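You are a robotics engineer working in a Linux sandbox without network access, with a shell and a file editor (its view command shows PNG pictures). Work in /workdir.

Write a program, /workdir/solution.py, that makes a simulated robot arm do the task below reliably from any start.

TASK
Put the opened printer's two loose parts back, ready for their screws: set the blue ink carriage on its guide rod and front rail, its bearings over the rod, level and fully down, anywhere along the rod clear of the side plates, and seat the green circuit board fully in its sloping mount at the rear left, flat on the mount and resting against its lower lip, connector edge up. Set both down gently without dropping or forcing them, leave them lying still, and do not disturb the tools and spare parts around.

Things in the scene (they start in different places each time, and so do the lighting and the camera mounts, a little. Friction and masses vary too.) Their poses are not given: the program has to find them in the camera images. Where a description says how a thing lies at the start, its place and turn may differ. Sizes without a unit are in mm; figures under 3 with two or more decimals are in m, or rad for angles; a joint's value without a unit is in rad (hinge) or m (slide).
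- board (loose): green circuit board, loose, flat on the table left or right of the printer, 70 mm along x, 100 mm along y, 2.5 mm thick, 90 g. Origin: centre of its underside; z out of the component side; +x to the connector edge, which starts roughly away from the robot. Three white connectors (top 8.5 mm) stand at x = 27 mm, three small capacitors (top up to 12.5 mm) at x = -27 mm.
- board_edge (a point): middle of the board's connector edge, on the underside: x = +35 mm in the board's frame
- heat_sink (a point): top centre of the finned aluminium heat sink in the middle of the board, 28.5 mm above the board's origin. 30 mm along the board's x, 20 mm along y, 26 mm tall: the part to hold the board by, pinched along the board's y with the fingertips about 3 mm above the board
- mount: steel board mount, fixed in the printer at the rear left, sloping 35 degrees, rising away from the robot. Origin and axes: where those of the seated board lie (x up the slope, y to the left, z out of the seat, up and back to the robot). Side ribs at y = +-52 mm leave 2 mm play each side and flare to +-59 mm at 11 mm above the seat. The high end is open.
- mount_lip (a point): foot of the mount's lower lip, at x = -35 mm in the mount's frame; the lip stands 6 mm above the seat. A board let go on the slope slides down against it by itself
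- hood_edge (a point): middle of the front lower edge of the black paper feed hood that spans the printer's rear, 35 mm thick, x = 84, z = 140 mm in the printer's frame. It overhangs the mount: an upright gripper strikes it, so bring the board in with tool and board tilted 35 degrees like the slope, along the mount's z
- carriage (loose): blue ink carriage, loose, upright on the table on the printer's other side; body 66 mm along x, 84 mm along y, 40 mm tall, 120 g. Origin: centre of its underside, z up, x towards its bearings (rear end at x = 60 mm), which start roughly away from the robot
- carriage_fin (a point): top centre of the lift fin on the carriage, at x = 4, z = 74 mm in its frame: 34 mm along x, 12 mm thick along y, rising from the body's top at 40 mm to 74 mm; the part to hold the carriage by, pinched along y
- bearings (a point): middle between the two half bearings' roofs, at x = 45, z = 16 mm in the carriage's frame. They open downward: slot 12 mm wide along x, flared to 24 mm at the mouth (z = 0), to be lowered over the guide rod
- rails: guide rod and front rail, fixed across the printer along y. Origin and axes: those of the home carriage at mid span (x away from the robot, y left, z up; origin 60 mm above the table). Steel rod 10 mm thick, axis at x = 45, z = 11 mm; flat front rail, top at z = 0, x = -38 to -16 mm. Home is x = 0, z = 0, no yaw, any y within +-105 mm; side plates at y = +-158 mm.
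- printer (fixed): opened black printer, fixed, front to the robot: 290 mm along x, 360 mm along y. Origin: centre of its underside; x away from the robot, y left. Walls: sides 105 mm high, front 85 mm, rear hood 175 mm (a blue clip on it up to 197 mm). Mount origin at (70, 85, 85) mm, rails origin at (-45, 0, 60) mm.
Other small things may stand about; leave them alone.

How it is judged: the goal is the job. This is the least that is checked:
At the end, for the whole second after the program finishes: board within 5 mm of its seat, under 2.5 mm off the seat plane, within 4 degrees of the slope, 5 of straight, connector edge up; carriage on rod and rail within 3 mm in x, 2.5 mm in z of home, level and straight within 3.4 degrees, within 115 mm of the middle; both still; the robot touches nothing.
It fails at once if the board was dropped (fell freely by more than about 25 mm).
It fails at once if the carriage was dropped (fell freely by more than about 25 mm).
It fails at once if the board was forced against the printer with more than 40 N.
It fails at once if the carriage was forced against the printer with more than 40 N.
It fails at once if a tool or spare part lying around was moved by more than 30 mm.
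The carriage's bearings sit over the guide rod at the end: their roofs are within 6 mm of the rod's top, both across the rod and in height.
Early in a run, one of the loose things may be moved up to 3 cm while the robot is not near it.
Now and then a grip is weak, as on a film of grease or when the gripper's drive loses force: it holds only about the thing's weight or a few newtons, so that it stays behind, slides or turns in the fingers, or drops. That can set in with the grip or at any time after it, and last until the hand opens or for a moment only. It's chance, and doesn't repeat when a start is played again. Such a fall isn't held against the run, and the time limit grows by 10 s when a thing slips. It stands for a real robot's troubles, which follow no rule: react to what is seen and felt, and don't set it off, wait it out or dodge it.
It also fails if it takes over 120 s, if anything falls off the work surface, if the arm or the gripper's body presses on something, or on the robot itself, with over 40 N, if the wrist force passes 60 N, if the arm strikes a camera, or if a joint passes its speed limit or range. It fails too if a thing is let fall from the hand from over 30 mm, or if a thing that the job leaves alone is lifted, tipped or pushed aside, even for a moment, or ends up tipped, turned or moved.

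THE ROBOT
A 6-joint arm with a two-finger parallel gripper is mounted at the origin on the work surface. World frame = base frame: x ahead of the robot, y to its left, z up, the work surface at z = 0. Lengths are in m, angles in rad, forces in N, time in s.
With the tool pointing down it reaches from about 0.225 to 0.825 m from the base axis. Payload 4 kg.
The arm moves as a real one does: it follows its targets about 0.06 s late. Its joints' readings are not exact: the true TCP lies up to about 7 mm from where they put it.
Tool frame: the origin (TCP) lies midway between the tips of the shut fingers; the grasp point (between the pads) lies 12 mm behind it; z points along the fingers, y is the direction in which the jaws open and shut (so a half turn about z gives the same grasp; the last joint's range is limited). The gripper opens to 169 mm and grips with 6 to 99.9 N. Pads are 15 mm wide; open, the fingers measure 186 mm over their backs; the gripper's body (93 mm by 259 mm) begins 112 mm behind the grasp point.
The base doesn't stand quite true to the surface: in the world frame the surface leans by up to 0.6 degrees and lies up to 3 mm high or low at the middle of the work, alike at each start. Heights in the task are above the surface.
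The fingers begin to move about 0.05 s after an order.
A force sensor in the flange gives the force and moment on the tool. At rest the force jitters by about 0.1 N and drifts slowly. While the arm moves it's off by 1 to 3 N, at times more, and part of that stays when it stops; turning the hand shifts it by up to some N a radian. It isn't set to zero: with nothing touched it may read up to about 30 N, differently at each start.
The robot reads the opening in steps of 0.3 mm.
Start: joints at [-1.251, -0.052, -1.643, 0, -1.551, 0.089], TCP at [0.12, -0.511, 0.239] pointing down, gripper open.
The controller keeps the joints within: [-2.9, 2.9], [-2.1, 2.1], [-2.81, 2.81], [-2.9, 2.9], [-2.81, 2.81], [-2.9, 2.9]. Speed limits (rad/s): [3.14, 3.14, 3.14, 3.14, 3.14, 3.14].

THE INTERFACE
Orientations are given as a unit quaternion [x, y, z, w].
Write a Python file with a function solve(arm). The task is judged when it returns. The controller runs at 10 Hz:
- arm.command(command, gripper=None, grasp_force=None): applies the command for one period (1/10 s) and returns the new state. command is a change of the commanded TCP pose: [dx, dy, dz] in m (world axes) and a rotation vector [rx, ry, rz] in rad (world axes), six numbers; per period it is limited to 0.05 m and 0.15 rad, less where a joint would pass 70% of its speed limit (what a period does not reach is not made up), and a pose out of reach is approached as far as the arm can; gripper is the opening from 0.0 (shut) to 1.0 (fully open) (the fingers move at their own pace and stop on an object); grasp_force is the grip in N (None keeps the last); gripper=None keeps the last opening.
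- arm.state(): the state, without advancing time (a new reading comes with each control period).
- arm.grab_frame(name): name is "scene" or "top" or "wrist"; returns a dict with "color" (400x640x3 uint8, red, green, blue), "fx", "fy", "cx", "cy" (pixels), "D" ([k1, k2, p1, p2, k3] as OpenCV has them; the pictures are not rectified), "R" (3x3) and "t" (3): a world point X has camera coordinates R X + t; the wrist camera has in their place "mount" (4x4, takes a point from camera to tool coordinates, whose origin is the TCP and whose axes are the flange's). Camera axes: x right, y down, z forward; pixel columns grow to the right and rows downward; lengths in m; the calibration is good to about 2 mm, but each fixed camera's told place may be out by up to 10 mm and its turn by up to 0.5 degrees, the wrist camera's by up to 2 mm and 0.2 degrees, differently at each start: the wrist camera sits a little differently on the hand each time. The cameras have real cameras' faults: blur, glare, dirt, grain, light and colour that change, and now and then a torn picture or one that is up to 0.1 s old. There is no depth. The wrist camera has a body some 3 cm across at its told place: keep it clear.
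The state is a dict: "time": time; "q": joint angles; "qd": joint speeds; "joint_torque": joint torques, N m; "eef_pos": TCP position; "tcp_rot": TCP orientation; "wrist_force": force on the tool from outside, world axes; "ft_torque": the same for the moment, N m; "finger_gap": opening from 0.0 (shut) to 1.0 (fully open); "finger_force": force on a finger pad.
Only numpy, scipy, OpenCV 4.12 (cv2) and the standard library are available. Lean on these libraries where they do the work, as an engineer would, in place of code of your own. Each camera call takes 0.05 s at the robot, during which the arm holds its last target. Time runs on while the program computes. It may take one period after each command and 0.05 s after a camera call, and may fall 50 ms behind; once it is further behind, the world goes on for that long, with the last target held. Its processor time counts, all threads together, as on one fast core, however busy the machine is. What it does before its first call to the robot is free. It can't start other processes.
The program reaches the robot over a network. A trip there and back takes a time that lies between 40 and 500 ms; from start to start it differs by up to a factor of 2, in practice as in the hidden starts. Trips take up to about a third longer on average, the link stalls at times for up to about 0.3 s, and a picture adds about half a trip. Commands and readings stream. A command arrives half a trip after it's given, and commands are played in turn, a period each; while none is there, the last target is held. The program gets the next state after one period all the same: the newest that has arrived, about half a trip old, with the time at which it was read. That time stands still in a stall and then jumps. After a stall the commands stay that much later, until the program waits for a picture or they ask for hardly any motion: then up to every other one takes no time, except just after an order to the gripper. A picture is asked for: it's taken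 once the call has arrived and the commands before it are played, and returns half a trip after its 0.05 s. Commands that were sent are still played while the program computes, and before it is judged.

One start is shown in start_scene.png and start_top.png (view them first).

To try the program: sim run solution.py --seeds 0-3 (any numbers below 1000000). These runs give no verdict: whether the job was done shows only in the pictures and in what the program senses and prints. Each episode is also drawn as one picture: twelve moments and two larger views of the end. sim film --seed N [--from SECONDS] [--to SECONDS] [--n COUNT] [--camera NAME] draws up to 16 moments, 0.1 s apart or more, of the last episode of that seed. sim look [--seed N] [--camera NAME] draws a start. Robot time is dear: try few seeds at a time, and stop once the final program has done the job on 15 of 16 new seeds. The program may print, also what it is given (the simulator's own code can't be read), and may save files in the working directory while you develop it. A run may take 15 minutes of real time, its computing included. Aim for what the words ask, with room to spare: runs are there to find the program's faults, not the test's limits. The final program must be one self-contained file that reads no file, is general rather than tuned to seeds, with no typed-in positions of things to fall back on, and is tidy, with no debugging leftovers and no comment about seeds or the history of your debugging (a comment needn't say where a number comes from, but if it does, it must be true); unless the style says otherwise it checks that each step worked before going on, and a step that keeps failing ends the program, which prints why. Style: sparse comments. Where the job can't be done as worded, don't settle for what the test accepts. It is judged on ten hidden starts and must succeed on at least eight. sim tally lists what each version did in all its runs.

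View /workdir/start_scene.png

View /workdir/start_top.png

```bash
cd /workdir; ls -la; sim --help; sim run --help; sim look --help; sim film --help; nproc; python3 -V
```

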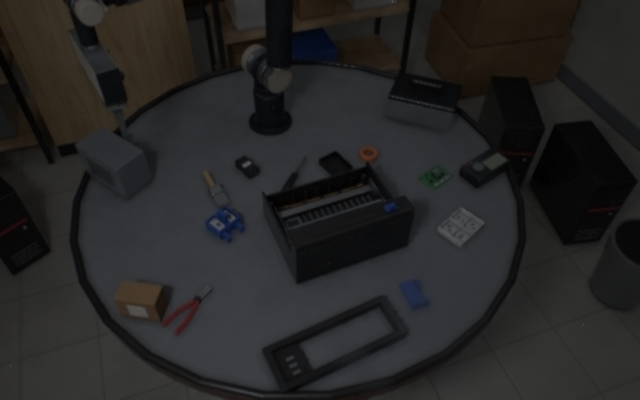

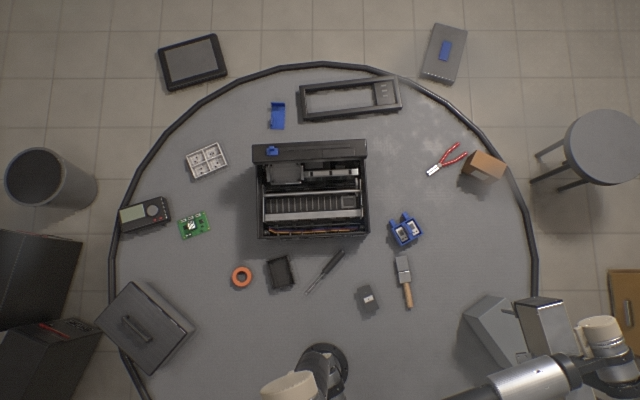

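```text
total 560
drwxr-xr-x  3 agent agent   4096 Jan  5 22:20 .
drwxr-xr-x 23 root  root    4096 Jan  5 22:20 ..
drwxr-xr-x  2 agent agent   4096 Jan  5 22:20 pics
-rw-r--r--  1 agent agent 239703 Jan  1  1970 start_scene.png
-rw-r--r--  1 agent agent 318113 Jan  1  1970 start_top.png
usage: sim [-h] {run,look,film,tally} ...

positional arguments:
  {run,look,film,tally}

options:
  -h, --help            show this help message and exit
usage: sim run [-h] [--seeds SEEDS] [--film] program

positional arguments:
  program

options:
  -h, --help     show this help message and exit
  --seeds SEEDS
  --film
usage: sim look [-h] [--seed SEED] [--camera CAMERA]

options:
  -h, --help       show this help message and exit
  --seed SEED
  --camera CAMERA
usage: sim film [-h] [--seed SEED] [--from START] [--to STOP] [--n N]
                [--camera CAMERA]

options:
  -h, --help       show this help message and exit
  --seed SEED
  --from START
  --to STOP
  --n N
  --camera CAMERA
4
Python 3.13.15
```

```bash
cd /workdir; for s in 0 1 2 3 4 5; do sim look --seed $s --camera top; done; sim look --seed 0 --camera wrist; sim look --seed 0; ls -la pics; sim tally; python3 -c "import cv2,scipy,numpy;print(cv2.__version__,scipy.__version__,numpy.__version__)"; python3 -c "import matplotlib"
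```

```text
picture: /workdir/pics/look_1.png
picture: /workdir/pics/look_2.png
picture: /workdir/pics/look_3.png
picture: /workdir/pics/look_4.png
picture: /workdir/pics/look_5.png
picture: /workdir/pics/look_6.png
picture: /workdir/pics/look_7.png
picture: /workdir/pics/look_8.png
total 2756
drwxr-xr-x 2 agent agent   4096 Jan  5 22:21 .
drwxr-xr-x 3 agent agent   4096 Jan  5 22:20 ..
-rw-r--r-- 1 agent agent 326236 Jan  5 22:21 look_1.png
-rw-r--r-- 1 agent agent 332272 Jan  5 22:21 look_2.png
-rw-r--r-- 1 agent agent 451702 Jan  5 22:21 look_3.png
-rw-r--r-- 1 agent agent 353840 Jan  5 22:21 look_4.png
-rw-r--r-- 1 agent agent 330645 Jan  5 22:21 look_5.png
-rw-r--r-- 1 agent agent 329065 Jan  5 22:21 look_6.png
-rw-r--r-- 1 agent agent 280775 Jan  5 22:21 look_7.png
-rw-r--r-- 1 agent agent 389432 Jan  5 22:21 look_8.png
no runs yet
4.12.0 1.16.1 2.3.5
Traceback (most recent call last):
  File "<string>", line 1, in <module>
    import matplotlib
ModuleNotFoundError: No module named 'matplotlib'
```

```bash
cd /workdir; mkdir -p dev; python3 -c "
import cv2,numpy as np
I=[cv2.imread(f'pics/look_{i}.png') for i in range(1,9)]
print([i.shape for i in I])
cv2.imwrite('dev/m.png',np.vstack([np.hstack(I[i:i+2]) for i in range(0,8,2)]))"
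```

View /workdir/dev/m.png

```text
[(400, 640, 3), (400, 640, 3), (400, 640, 3), (400, 640, 3), (400, 640, 3), (400, 640, 3), (400, 640, 3), (400, 640, 3)]
```

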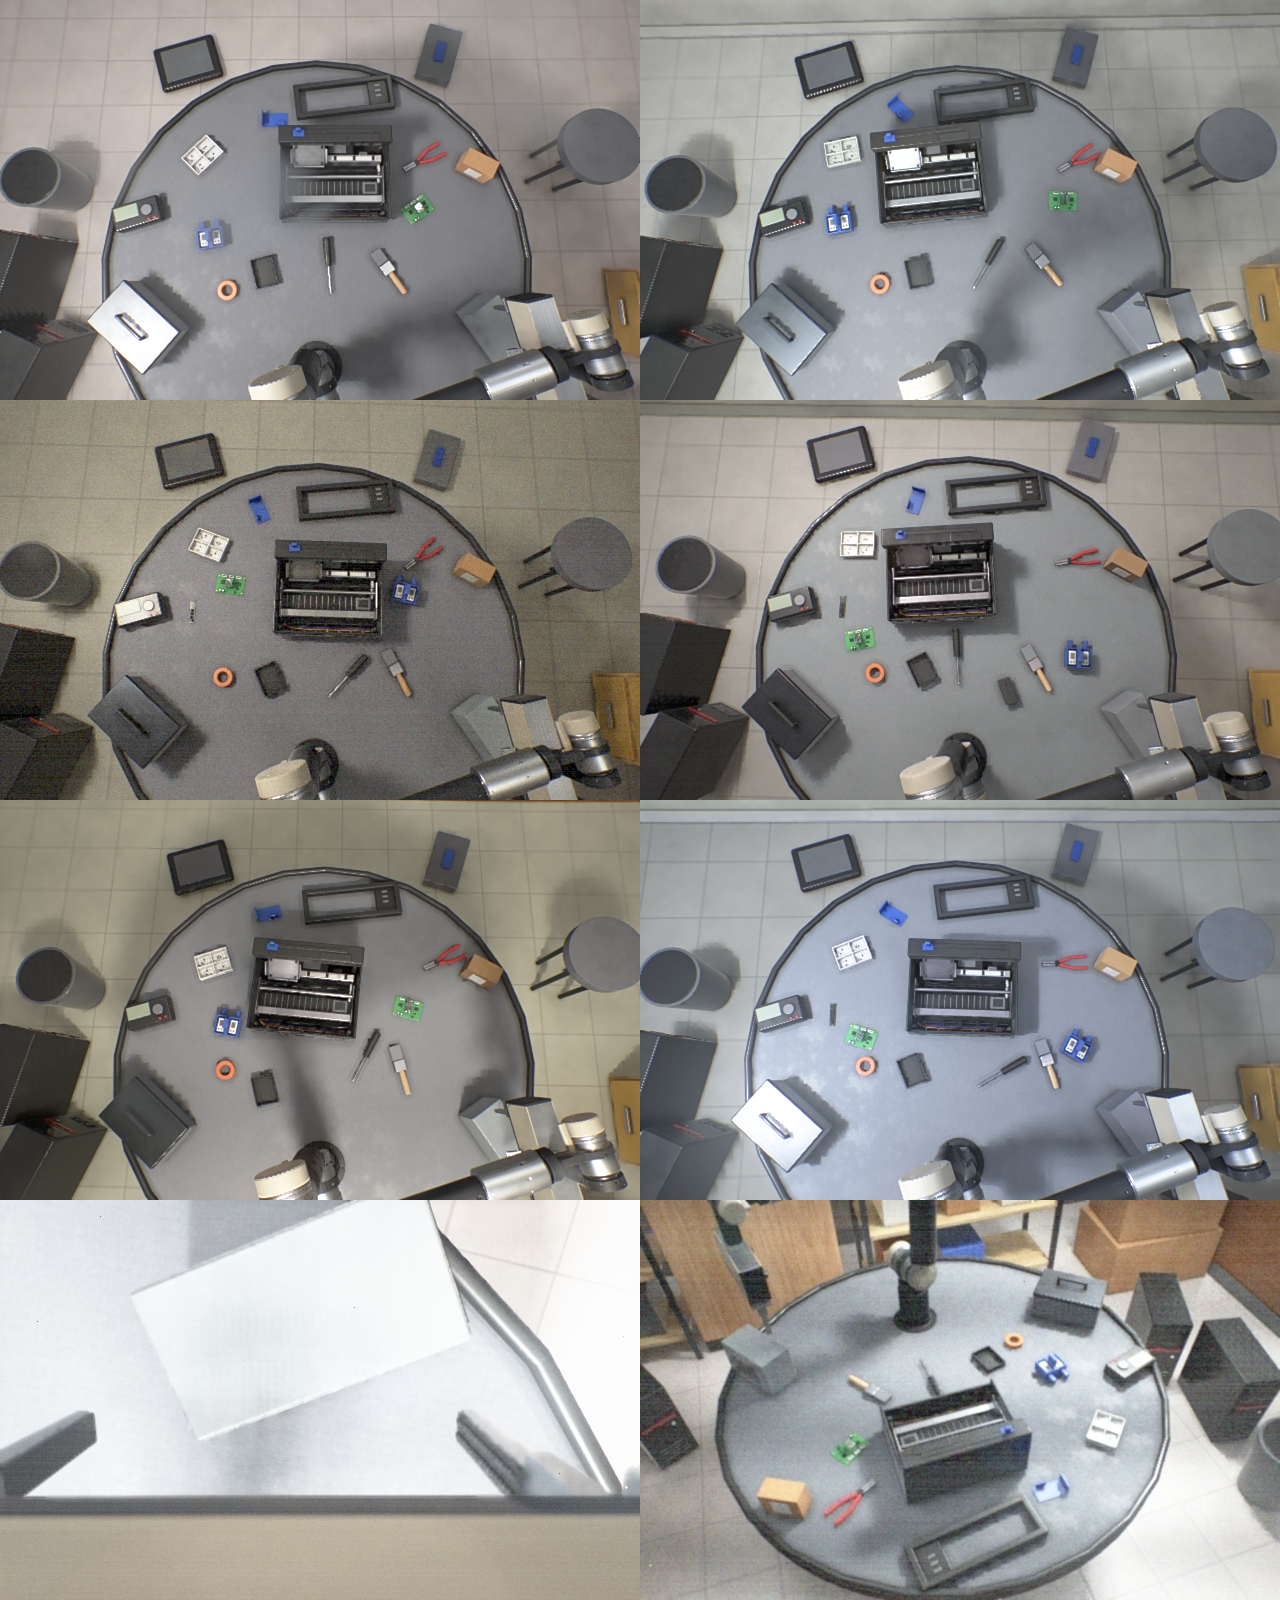

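```bash
cd /workdir; cat > dev/p0.py <<'E'
import numpy as np, pickle
def solve(arm):
    np.set_printoptions(precision=4,suppress=True)
    s=arm.state(); print(s)
    F={}
    for n in ('top','scene','wrist'):
        f=arm.grab_frame(n); F[n]=f
        print(n,{k:v for k,v in f.items() if k!='color'}, arm.state()['time'])
    pickle.dump((s,F),open('dev/p0.pkl','wb'))
E
sim run dev/p0.py --seeds 0; ls . dev pics
```

```text
seed 0: ran (2.46 s)
  peaks (forces smoothed over 0.04 s; joint_speed as a share of its limit): {'wrist_N': 0.02, 'joint_speed': 0.0}
  printed:
    {'time': 0.0, 'q': array([-1.2513, -0.05  , -1.6432,  0.0035, -1.5526,  0.0886]), 'qd': array([ 0.0026, -0.0011, -0.0032, -0.0012, -0.0028, -0.    ]), 'joint_torque': array([  1.7087, -20.4999,  26.7221,  -1.3313,   0.033 ,   0.0036]), 'eef_pos': array([ 0.1212, -0.51  ,  0.237 ]), 'tcp_rot': array([ 0.7838, -0.621 , -0.0008, -0.0026]), 'wrist_force': array([  4.4578,   8.509 , -14.2488]), 'ft_torque': array([ 0.2988, -0.0131,  0.0872]), 'finger_force': 0.0, 'finger_gap': 0.9992370475514548}
    top {'fx': 391.46, 'fy': 391.02, 'cx': 321.97, 'cy': 201.88, 'D': array([-0.0517,  0.0628,  0.0005,  0.001 , -0.0213]), 'R': array([[-0.0101, -0.9999, -0.0005],
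           [-0.9837,  0.0101, -0.1797],
           [ 0.1797, -0.0013, -0.9837]]), 't': array([-0.0136,  0.5415,  1.2664])} 0.25
    scene {'fx': 535.39, 'fy': 535.39, 'cx': 319.5, 'cy': 199.5, 'D': array([0., 0., 0., 0., 0.]), 'R': array([[ 0.3323,  0.9432,  0.0065],
           [ 0.6987, -0.2415, -0.6735],
           [-0.6336,  0.2283, -0.7392]]), 't': array([-0.1721, -0.2842,  2.0174])} 0.625
    wrist {'fx': 494.19, 'fy': 494.19, 'cx': 316.42, 'cy': 177.2, 'D': array([0., 0., 0., 0., 0.]), 'mount': array([[-0.0012, -0.9803, -0.1977,  0.0676],
           [ 1.    , -0.0011, -0.0002,  0.0202],
           [-0.0001, -0.1977,  0.9803, -0.2243],
           [ 0.    ,  0.    ,  0.    ,  1.    ]])} 1.0667
1 run
.:
dev
pics
start_scene.png
start_top.png

dev:
m.png
p0.pkl
p0.py

pics:
look_1.png
look_2.png
look_3.png
look_4.png
look_5.png
look_6.png
look_7.png
look_8.png
```

```bash
cd /workdir; cat > dev/t0.py <<'E'
import pickle,numpy as np,cv2
s,F=pickle.load(open('dev/p0.pkl','rb'))
f=F['top']
def bp(u,v,z):
    K=np.array([[f['fx'],0,f['cx']],[0,f['fy'],f['cy']],[0,0,1]])
    p=cv2.undistortPoints(np.array([[[u,v]]],float),K,f['D'])[0,0]
    d=f['R'].T@[*p,1];c=-f['R'].T@f['t'];return c+d*(z-c[2])/d[2]
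print(bp(418,208,0),bp(212,235,.04),bp(281,217,.085),bp(388,219,.085),bp(278,125,.175),bp(392,127,.175),bp(299,131,.19))
for n in('top','scene'):print(-F[n]['R'].T@F[n]['t'])
cv2.imwrite('dev/m.png',cv2.resize(f['color'][100:270,180:450,::-1],None,fx=5,fy=5,interpolation=cv2.INTER_CUBIC))
E
python3 dev/t0.py
```

View /workdir/dev/m.png

```text
[ 0.52517194 -0.35363087  0.        ] [0.43395292 0.35022368 0.04      ] [0.48615043 0.11444566 0.085     ] [ 0.47604185 -0.23270698  0.085     ] [0.76666959 0.11734972 0.175     ] [ 0.75635874 -0.24213057  0.175     ] [0.74018549 0.05010949 0.19      ]
[ 0.30496412 -0.01740388  1.34309359]
[ 1.53398714 -0.36698842  1.30100991]
```

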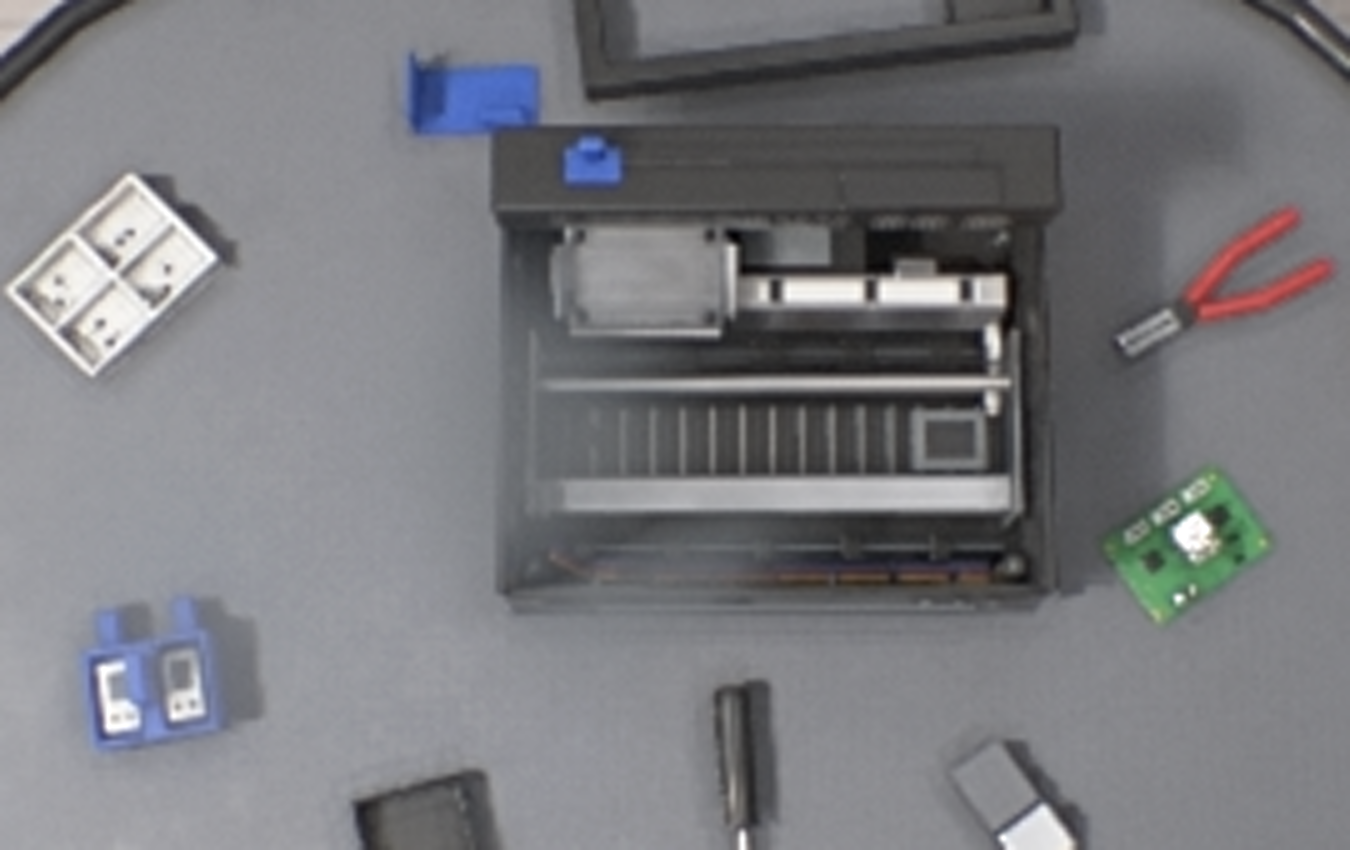

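```bash
cd /workdir; cat > dev/p1.py <<'E'
import numpy as np, pickle
from scipy.spatial.transform import Rotation as Rot
def tool(yaw,tilt=0): return Rot.from_euler('z',yaw)*Rot.from_euler('y',-tilt)*Rot.from_euler('x',np.pi)
def solve(arm):
    np.set_printoptions(precision=4,suppress=True,linewidth=200)
    s=arm.state(); P=[s['eef_pos'].copy(),Rot.from_quat(s['tcp_rot'])]
    log=[];F=[]
    def step(p,r,g=None):
        s=arm.command(np.r_[p-P[0],(r*P[1].inv()).as_rotvec()],g);P[0]=p;P[1]=r;log.append((p,r.as_quat(),s));return s
    def move(p,r,g=None):
        p=np.array(p);p0,r0=P;w=(r*r0.inv()).as_rotvec()
        n=int(max(np.linalg.norm(p-p0)/.025,np.linalg.norm(w)/.07))+3
        for i in range(1,n+1):
            a=.5-.5*np.cos(np.pi*i/n);step(p0+a*(p-p0),Rot.from_rotvec(a*w)*r0,g)
        for i in range(4):step(p,r)
    def shot(tag,n='wrist'):
        f=arm.grab_frame(n);s=arm.state();F.append((tag,f,s));print(tag,round(s['time'],2),s['eef_pos']-P[0],(Rot.from_quat(s['tcp_rot'])*P[1].inv()).as_rotvec(),s['q'],s['wrist_force'])
    shot('top','top')
    move([.2,-.48,.3],P[1],.3)
    b=np.array([.525,-.354,0]);
    move(b+[0,0,.2],tool(.6));shot('b0')
    move(b+[0,0,.1],tool(.6));shot('b1')
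    move(b+[-.02,-.015,.06],tool(.6));shot('b2')
    move(b+[-.04,-.03,.08],tool(.6,.5));shot('b3')
    move(b+[0,0,.25],tool(0),0)
    c=np.array([.621,-.061,0])
    move(c+[-.04,0,.3],tool(0));shot('p0')
    move(c+[-.04,0,.2],tool(0));shot('p1')
    move(c+[-.04,-.06,.14],tool(0));shot('p2')
    move(c+[-.04,.06,.14],tool(0));shot('p3')
    move(c+[-.06,0,.2],tool(0,.61));shot('p4')
    move(c+[0,.085,.185],tool(0,.61));shot('p5')
    move(c+[.025,.085,.135],tool(0,.61));shot('p6')
    move(c+[-.04,.085,.25],tool(0));shot('p7')
    b=np.array([.434,.35,0])
    move(b+[0,0,.25],tool(.1),.3);shot('c0')
    move(b+[0,0,.15],tool(.1));shot('c1')
    move(b+[-.01,0,.1],tool(.1));shot('c2')
    move(b+[-.04,0,.1],tool(.1,.5));shot('c3')
    move(b+[0,-.05,.12],tool(1.2,.4));shot('c4')
    pickle.dump((log,F),open('dev/p1.pkl','wb'))
E
sim run dev/p1.py --seeds 0; python3 -c "
import cv2,numpy as np,pickle
log,F=pickle.load(open('dev/p1.pkl','rb'))
I={t:f['color'][...,::-1] for t,f,s in F}
def m(n,L):cv2.imwrite(f'dev/{n}.png',np.vstack([np.hstack([I[k] for k in L[i:i+2]]) for i in range(0,len(L),2)]))
m('a','b0 b1 b2 b3 c1 c2 c3 c4'.split());m('b',[f'p{i}' for i in range(8)])"
```

View /workdir/dev/a.png

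View /workdir/dev/b.png

```text
seed 0: ran (36.21 s)
  peaks (forces smoothed over 0.04 s; joint_speed as a share of its limit): {'wrist_N': 5.71, 'joint_speed': 0.64}
  printed:
    top 0.25 [0.0001 0.     0.    ] [-0.      0.      0.0001] [-1.2512 -0.05   -1.6432  0.0035 -1.5526  0.0886] [  4.3157   8.2777 -14.2399]
    b0 5.17 [-0.001  -0.0008  0.0015] [-0.     -0.0053  0.0009] [-0.5232  0.214  -1.4285  0.0026 -1.4945 -1.1243] [ -6.5736  -1.8067 -14.4958]
    b1 6.66 [-0.0008 -0.0011  0.0014] [ 0.0001 -0.0057 -0.0003] [-0.5237  0.2541 -1.5678  0.0031 -1.3148 -1.1242] [ -5.7662  -1.4428 -13.869 ]
    b2 7.88 [-0.0018 -0.0011  0.001 ] [ 0.0002 -0.0044 -0.0007] [-0.5612  0.2637 -1.6338  0.0027 -1.2405 -1.1614] [ -5.5868  -1.2564 -14.4853]
    b3 9.66 [-0.0012 -0.0015  0.0016] [-0.0007 -0.0054 -0.0015] [-0.9168  0.21   -1.7033  0.5343 -1.2426 -1.6959] [ -4.5563  -1.5162 -18.0938]
    p0 13.77 [-0.0012 -0.0008  0.0014] [-0.003  -0.0041  0.0003] [-0.0243  0.0929 -1.3801 -0.0029 -1.6644 -0.0249] [ -5.6754   3.2471 -14.1944]
    p1 15.2 [-0.001  -0.0013  0.0018] [-0.0037 -0.0049 -0.    ] [-0.0247  0.0911 -1.5653 -0.0036 -1.4801 -0.0244] [ -5.5717   3.3076 -13.9669]
    p2 16.55 [-0.0013 -0.0011  0.0009] [-0.0031 -0.0036  0.0002] [-0.1272  0.1353 -1.6304 -0.0027 -1.3719 -0.1268] [ -5.4981   3.8453 -14.2041]
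    p3 18.07 [-0.0011 -0.0009  0.0014] [-0.0029 -0.0043  0.0001] [ 0.0793  0.1044 -1.6631 -0.0033 -1.37    0.0798] [ -5.2787   3.9256 -14.1197]
    p4 19.95 [-0.0012 -0.0015  0.0017] [-0.0028 -0.0048 -0.0024] [-0.0433 -0.525  -2.2128  0.0286 -0.8396 -0.0541] [ -3.3126   3.4634 -18.6322]
    p5 21.44 [-0.0012 -0.0008  0.0011] [-0.0022 -0.004  -0.002 ] [ 0.1781 -0.3531 -2.1424 -0.1542 -0.7522  0.2595] [ -3.6308   3.8974 -18.5782]
    p6 22.73 [-0.001  -0.0009  0.0014] [-0.0027 -0.0045 -0.0016] [ 0.167  -0.2447 -2.1549 -0.1685 -0.6307  0.2732] [ -3.3741   3.7819 -18.512 ]
    p7 24.66 [-0.0011 -0.0012  0.0014] [-0.0033 -0.0045  0.0001] [ 0.1221  0.0797 -1.4863 -0.0038 -1.5715  0.122 ] [ -5.0187   3.7702 -14.5985]
    c0 27.22 [-0.0018 -0.0015  0.0015] [-0.0042 -0.0032  0.0005] [ 0.7663  0.0219 -1.5463 -0.0052 -1.5739  0.6658] [ -5.5431   2.5877 -14.4976]
    c1 28.92 [-0.001  -0.0011  0.0013] [-0.0031 -0.0048 -0.    ] [ 0.7659  0.0442 -1.7085 -0.0056 -1.3876  0.6669] [ -5.6311   2.6361 -14.1489]
    c2 30.15 [-0.0017 -0.0007  0.0013] [-0.0029 -0.0046  0.0013] [ 0.7799  0.053  -1.7938 -0.0055 -1.2936  0.6801] [ -5.7306   2.6367 -13.816 ]
    c3 32.12 [-0.0011 -0.0011  0.0015] [-0.0021 -0.0046 -0.0022] [ 1.1192 -0.3206 -2.2691 -0.5203 -0.9816  1.2683] [ -3.8709   3.027  -17.6593]
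    c4 34.79 [-0.0009 -0.0014  0.0014] [ 0.0028 -0.0046 -0.0013] [ 0.5015 -0.3027 -2.1083  0.2951 -1.0367 -0.8105] [ -3.0358  -5.0163 -17.3878]
seed 0 drawn, picture: /workdir/pics/film_2_0.png
1 run
```

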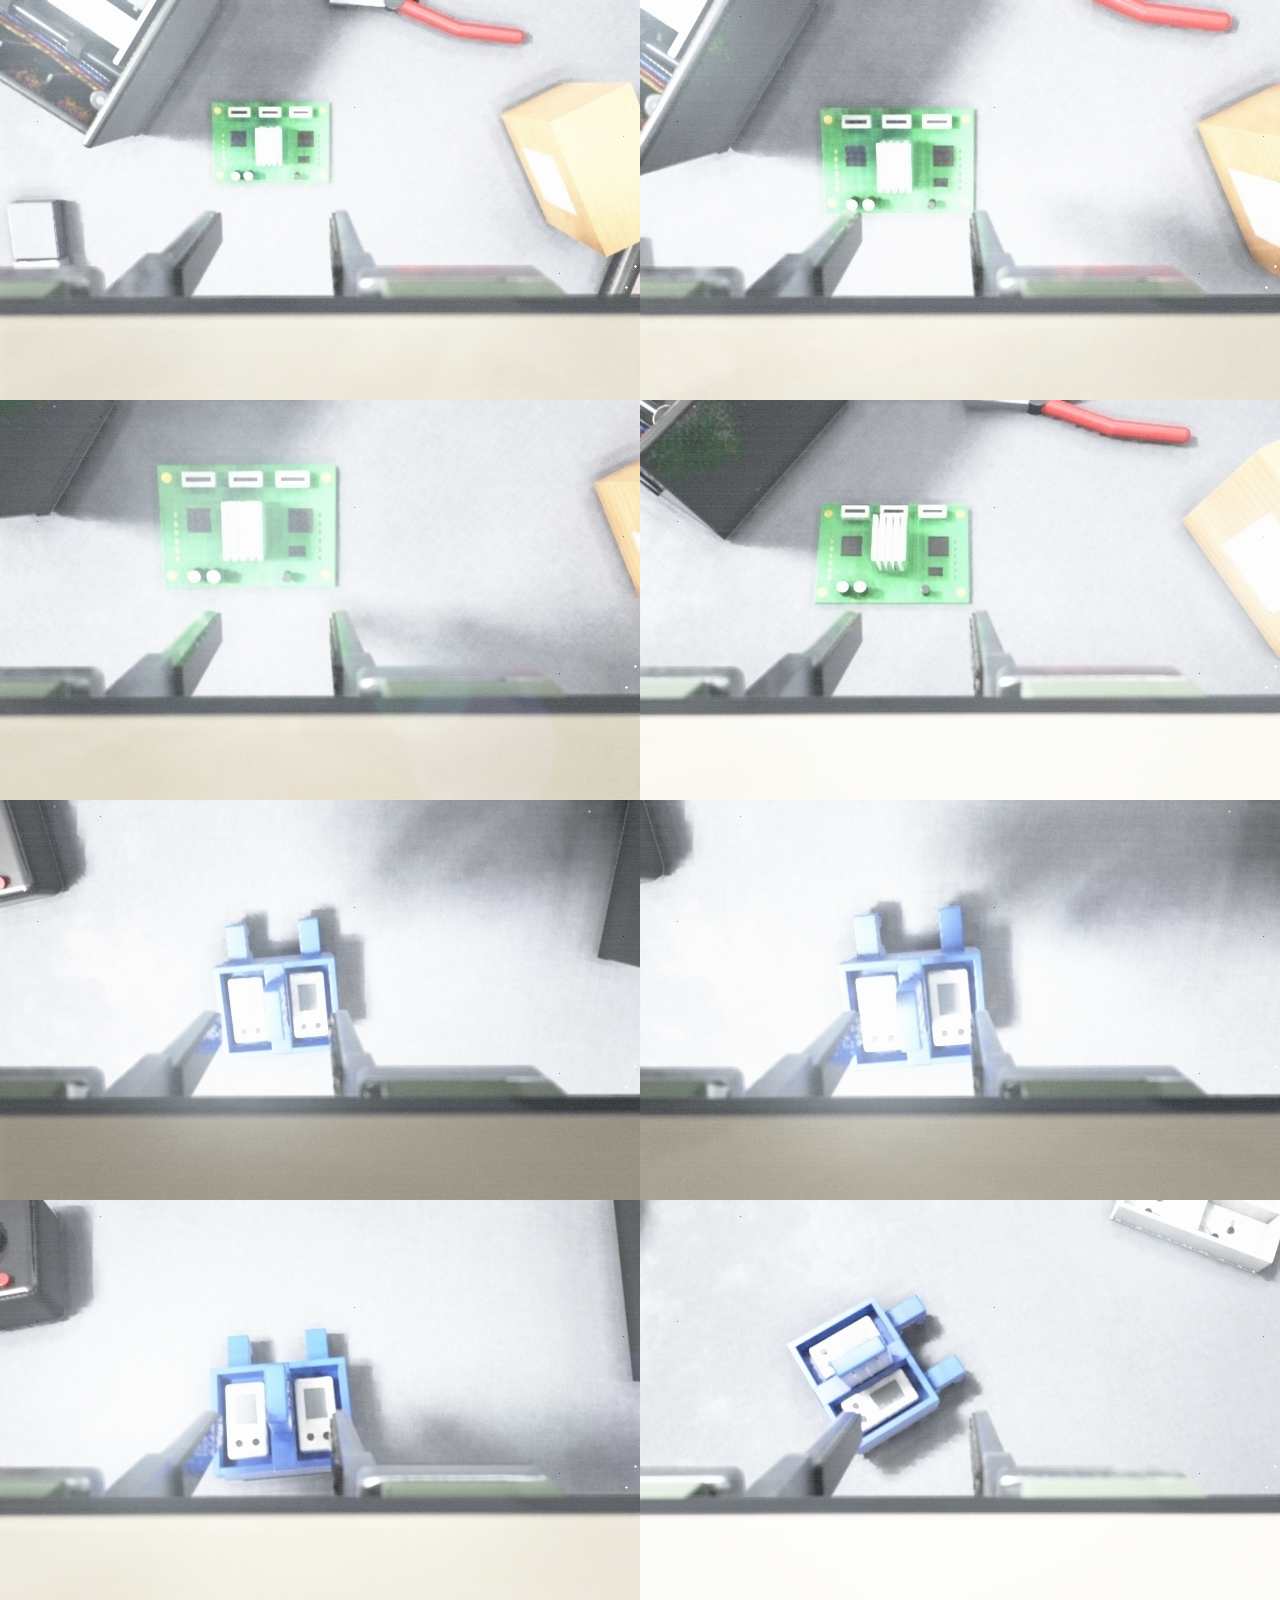

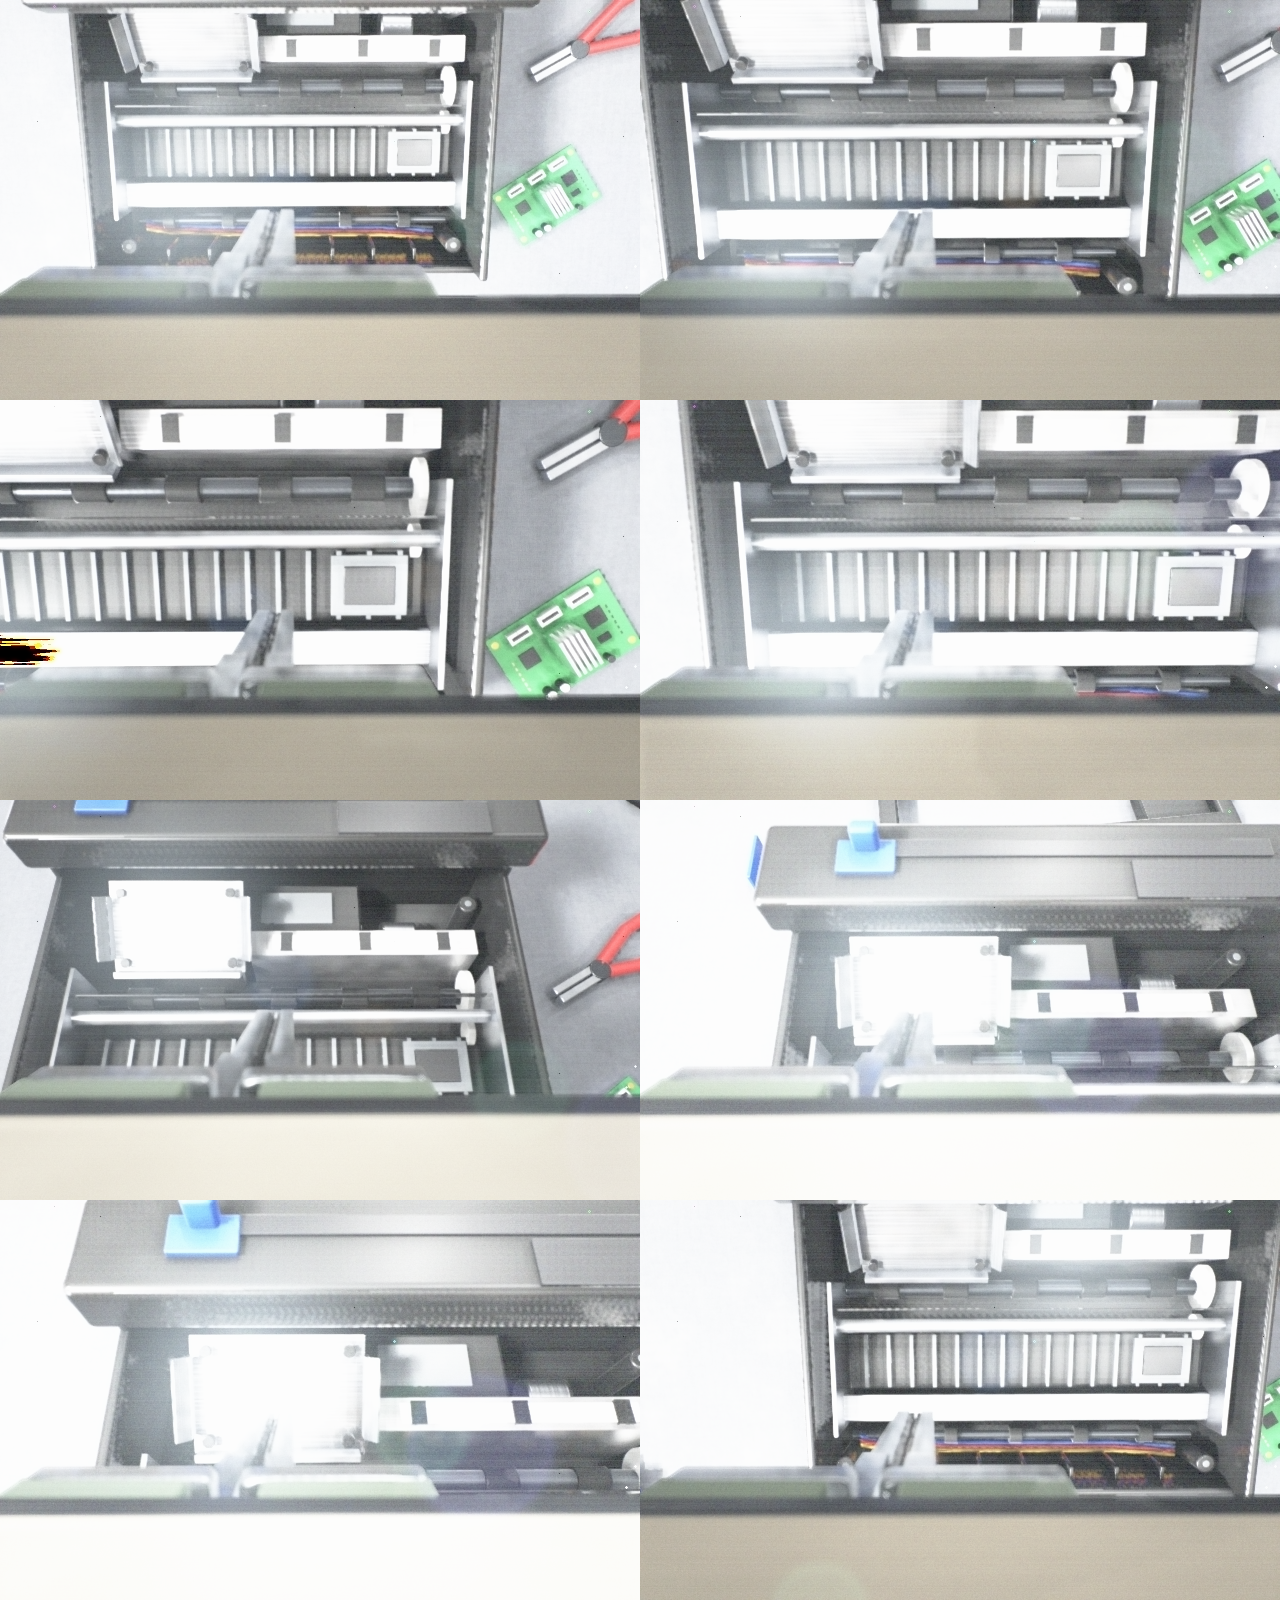

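```bash
cd /workdir; cat > dev/lib0.py <<'E'
import pickle,numpy as np,cv2
from scipy.spatial.transform import Rotation as Rot
np.set_printoptions(precision=4,suppress=True,linewidth=200)
def pose(p=(0,0,0),yaw=0,tilt=0):
    T=np.eye(4);T[:3,:3]=Rot.from_euler('ZY',[yaw,-tilt]).as_matrix();T[:3,3]=p;return T
def cam(f,s):
    if 'mount' in f:
        T=np.eye(4);T[:3,:3]=Rot.from_quat(s['tcp_rot']).as_matrix();T[:3,3]=s['eef_pos'];return np.linalg.inv(T@f['mount'])
    T=np.eye(4);T[:3,:3]=f['R'];T[:3,3]=f['t'];return T
def rect(f,s,T,z,xr,yr,sc,grid=10):
    xs=np.arange(xr[1],xr[0],-1/sc);ys=np.arange(yr[1],yr[0],-1/sc)
    X,Y=np.meshgrid(xs,ys,indexing='ij');P=np.stack([X,Y,0*X+z],-1)/1000
    M=cam(f,s)@T;Q=P@M[:3,:3].T+M[:3,3]
    u=Q[...,0]/Q[...,2]*f['fx']+f['cx'];v=Q[...,1]/Q[...,2]*f['fy']+f['cy']
    im=cv2.remap(np.ascontiguousarray(f['color'][...,::-1]),u.astype('f4'),v.astype('f4'),cv2.INTER_CUBIC)
    im=((im/255.)**1.8*255).astype('u1');o=im.copy()
    for x in range(xr[0],xr[1],grid):
        r=int((xr[1]-x)*sc);cv2.line(o,(0,r),(9999,r),(0,0,255));cv2.putText(im,str(x),(0,r),0,.4,(0,0,255))
    for y in range(yr[0],yr[1],grid):
        r=int((yr[1]-y)*sc);cv2.line(o,(r,0),(r,9999),(0,0,255));cv2.putText(im,str(y),(r,10),0,.35,(0,0,255))
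    return cv2.addWeighted(im,.75,o,.25,0)
E
cat > dev/t1.py <<'E'
from lib0 import *
log,F=pickle.load(open('dev/p1.pkl','rb'));V={t:(f,s) for t,f,s in F}
I=lambda k,x,y:cv2.resize(((V[k][0]['color'][y:y+170,x:x+200,::-1]/255.)**1.8*255).astype('u1'),None,fx=4,fy=4,interpolation=cv2.INTER_CUBIC)
cv2.imwrite('dev/a.png',np.vstack([np.hstack([I('c3',180,120),I('c4',135,90)]),np.hstack([I('c2',180,100),I('b2',150,40)])]))
T=pose([.621,-.061,0],-.025)
cv2.imwrite('dev/b.png',np.vstack([rect(*V[k],T,60,(-100,130),(-190,190),3.6) for k in('p1','p4')]))
E
python3 dev/t1.py
```

View /workdir/dev/a.png

View /workdir/dev/b.png

View /workdir/pics/film_2_0.png

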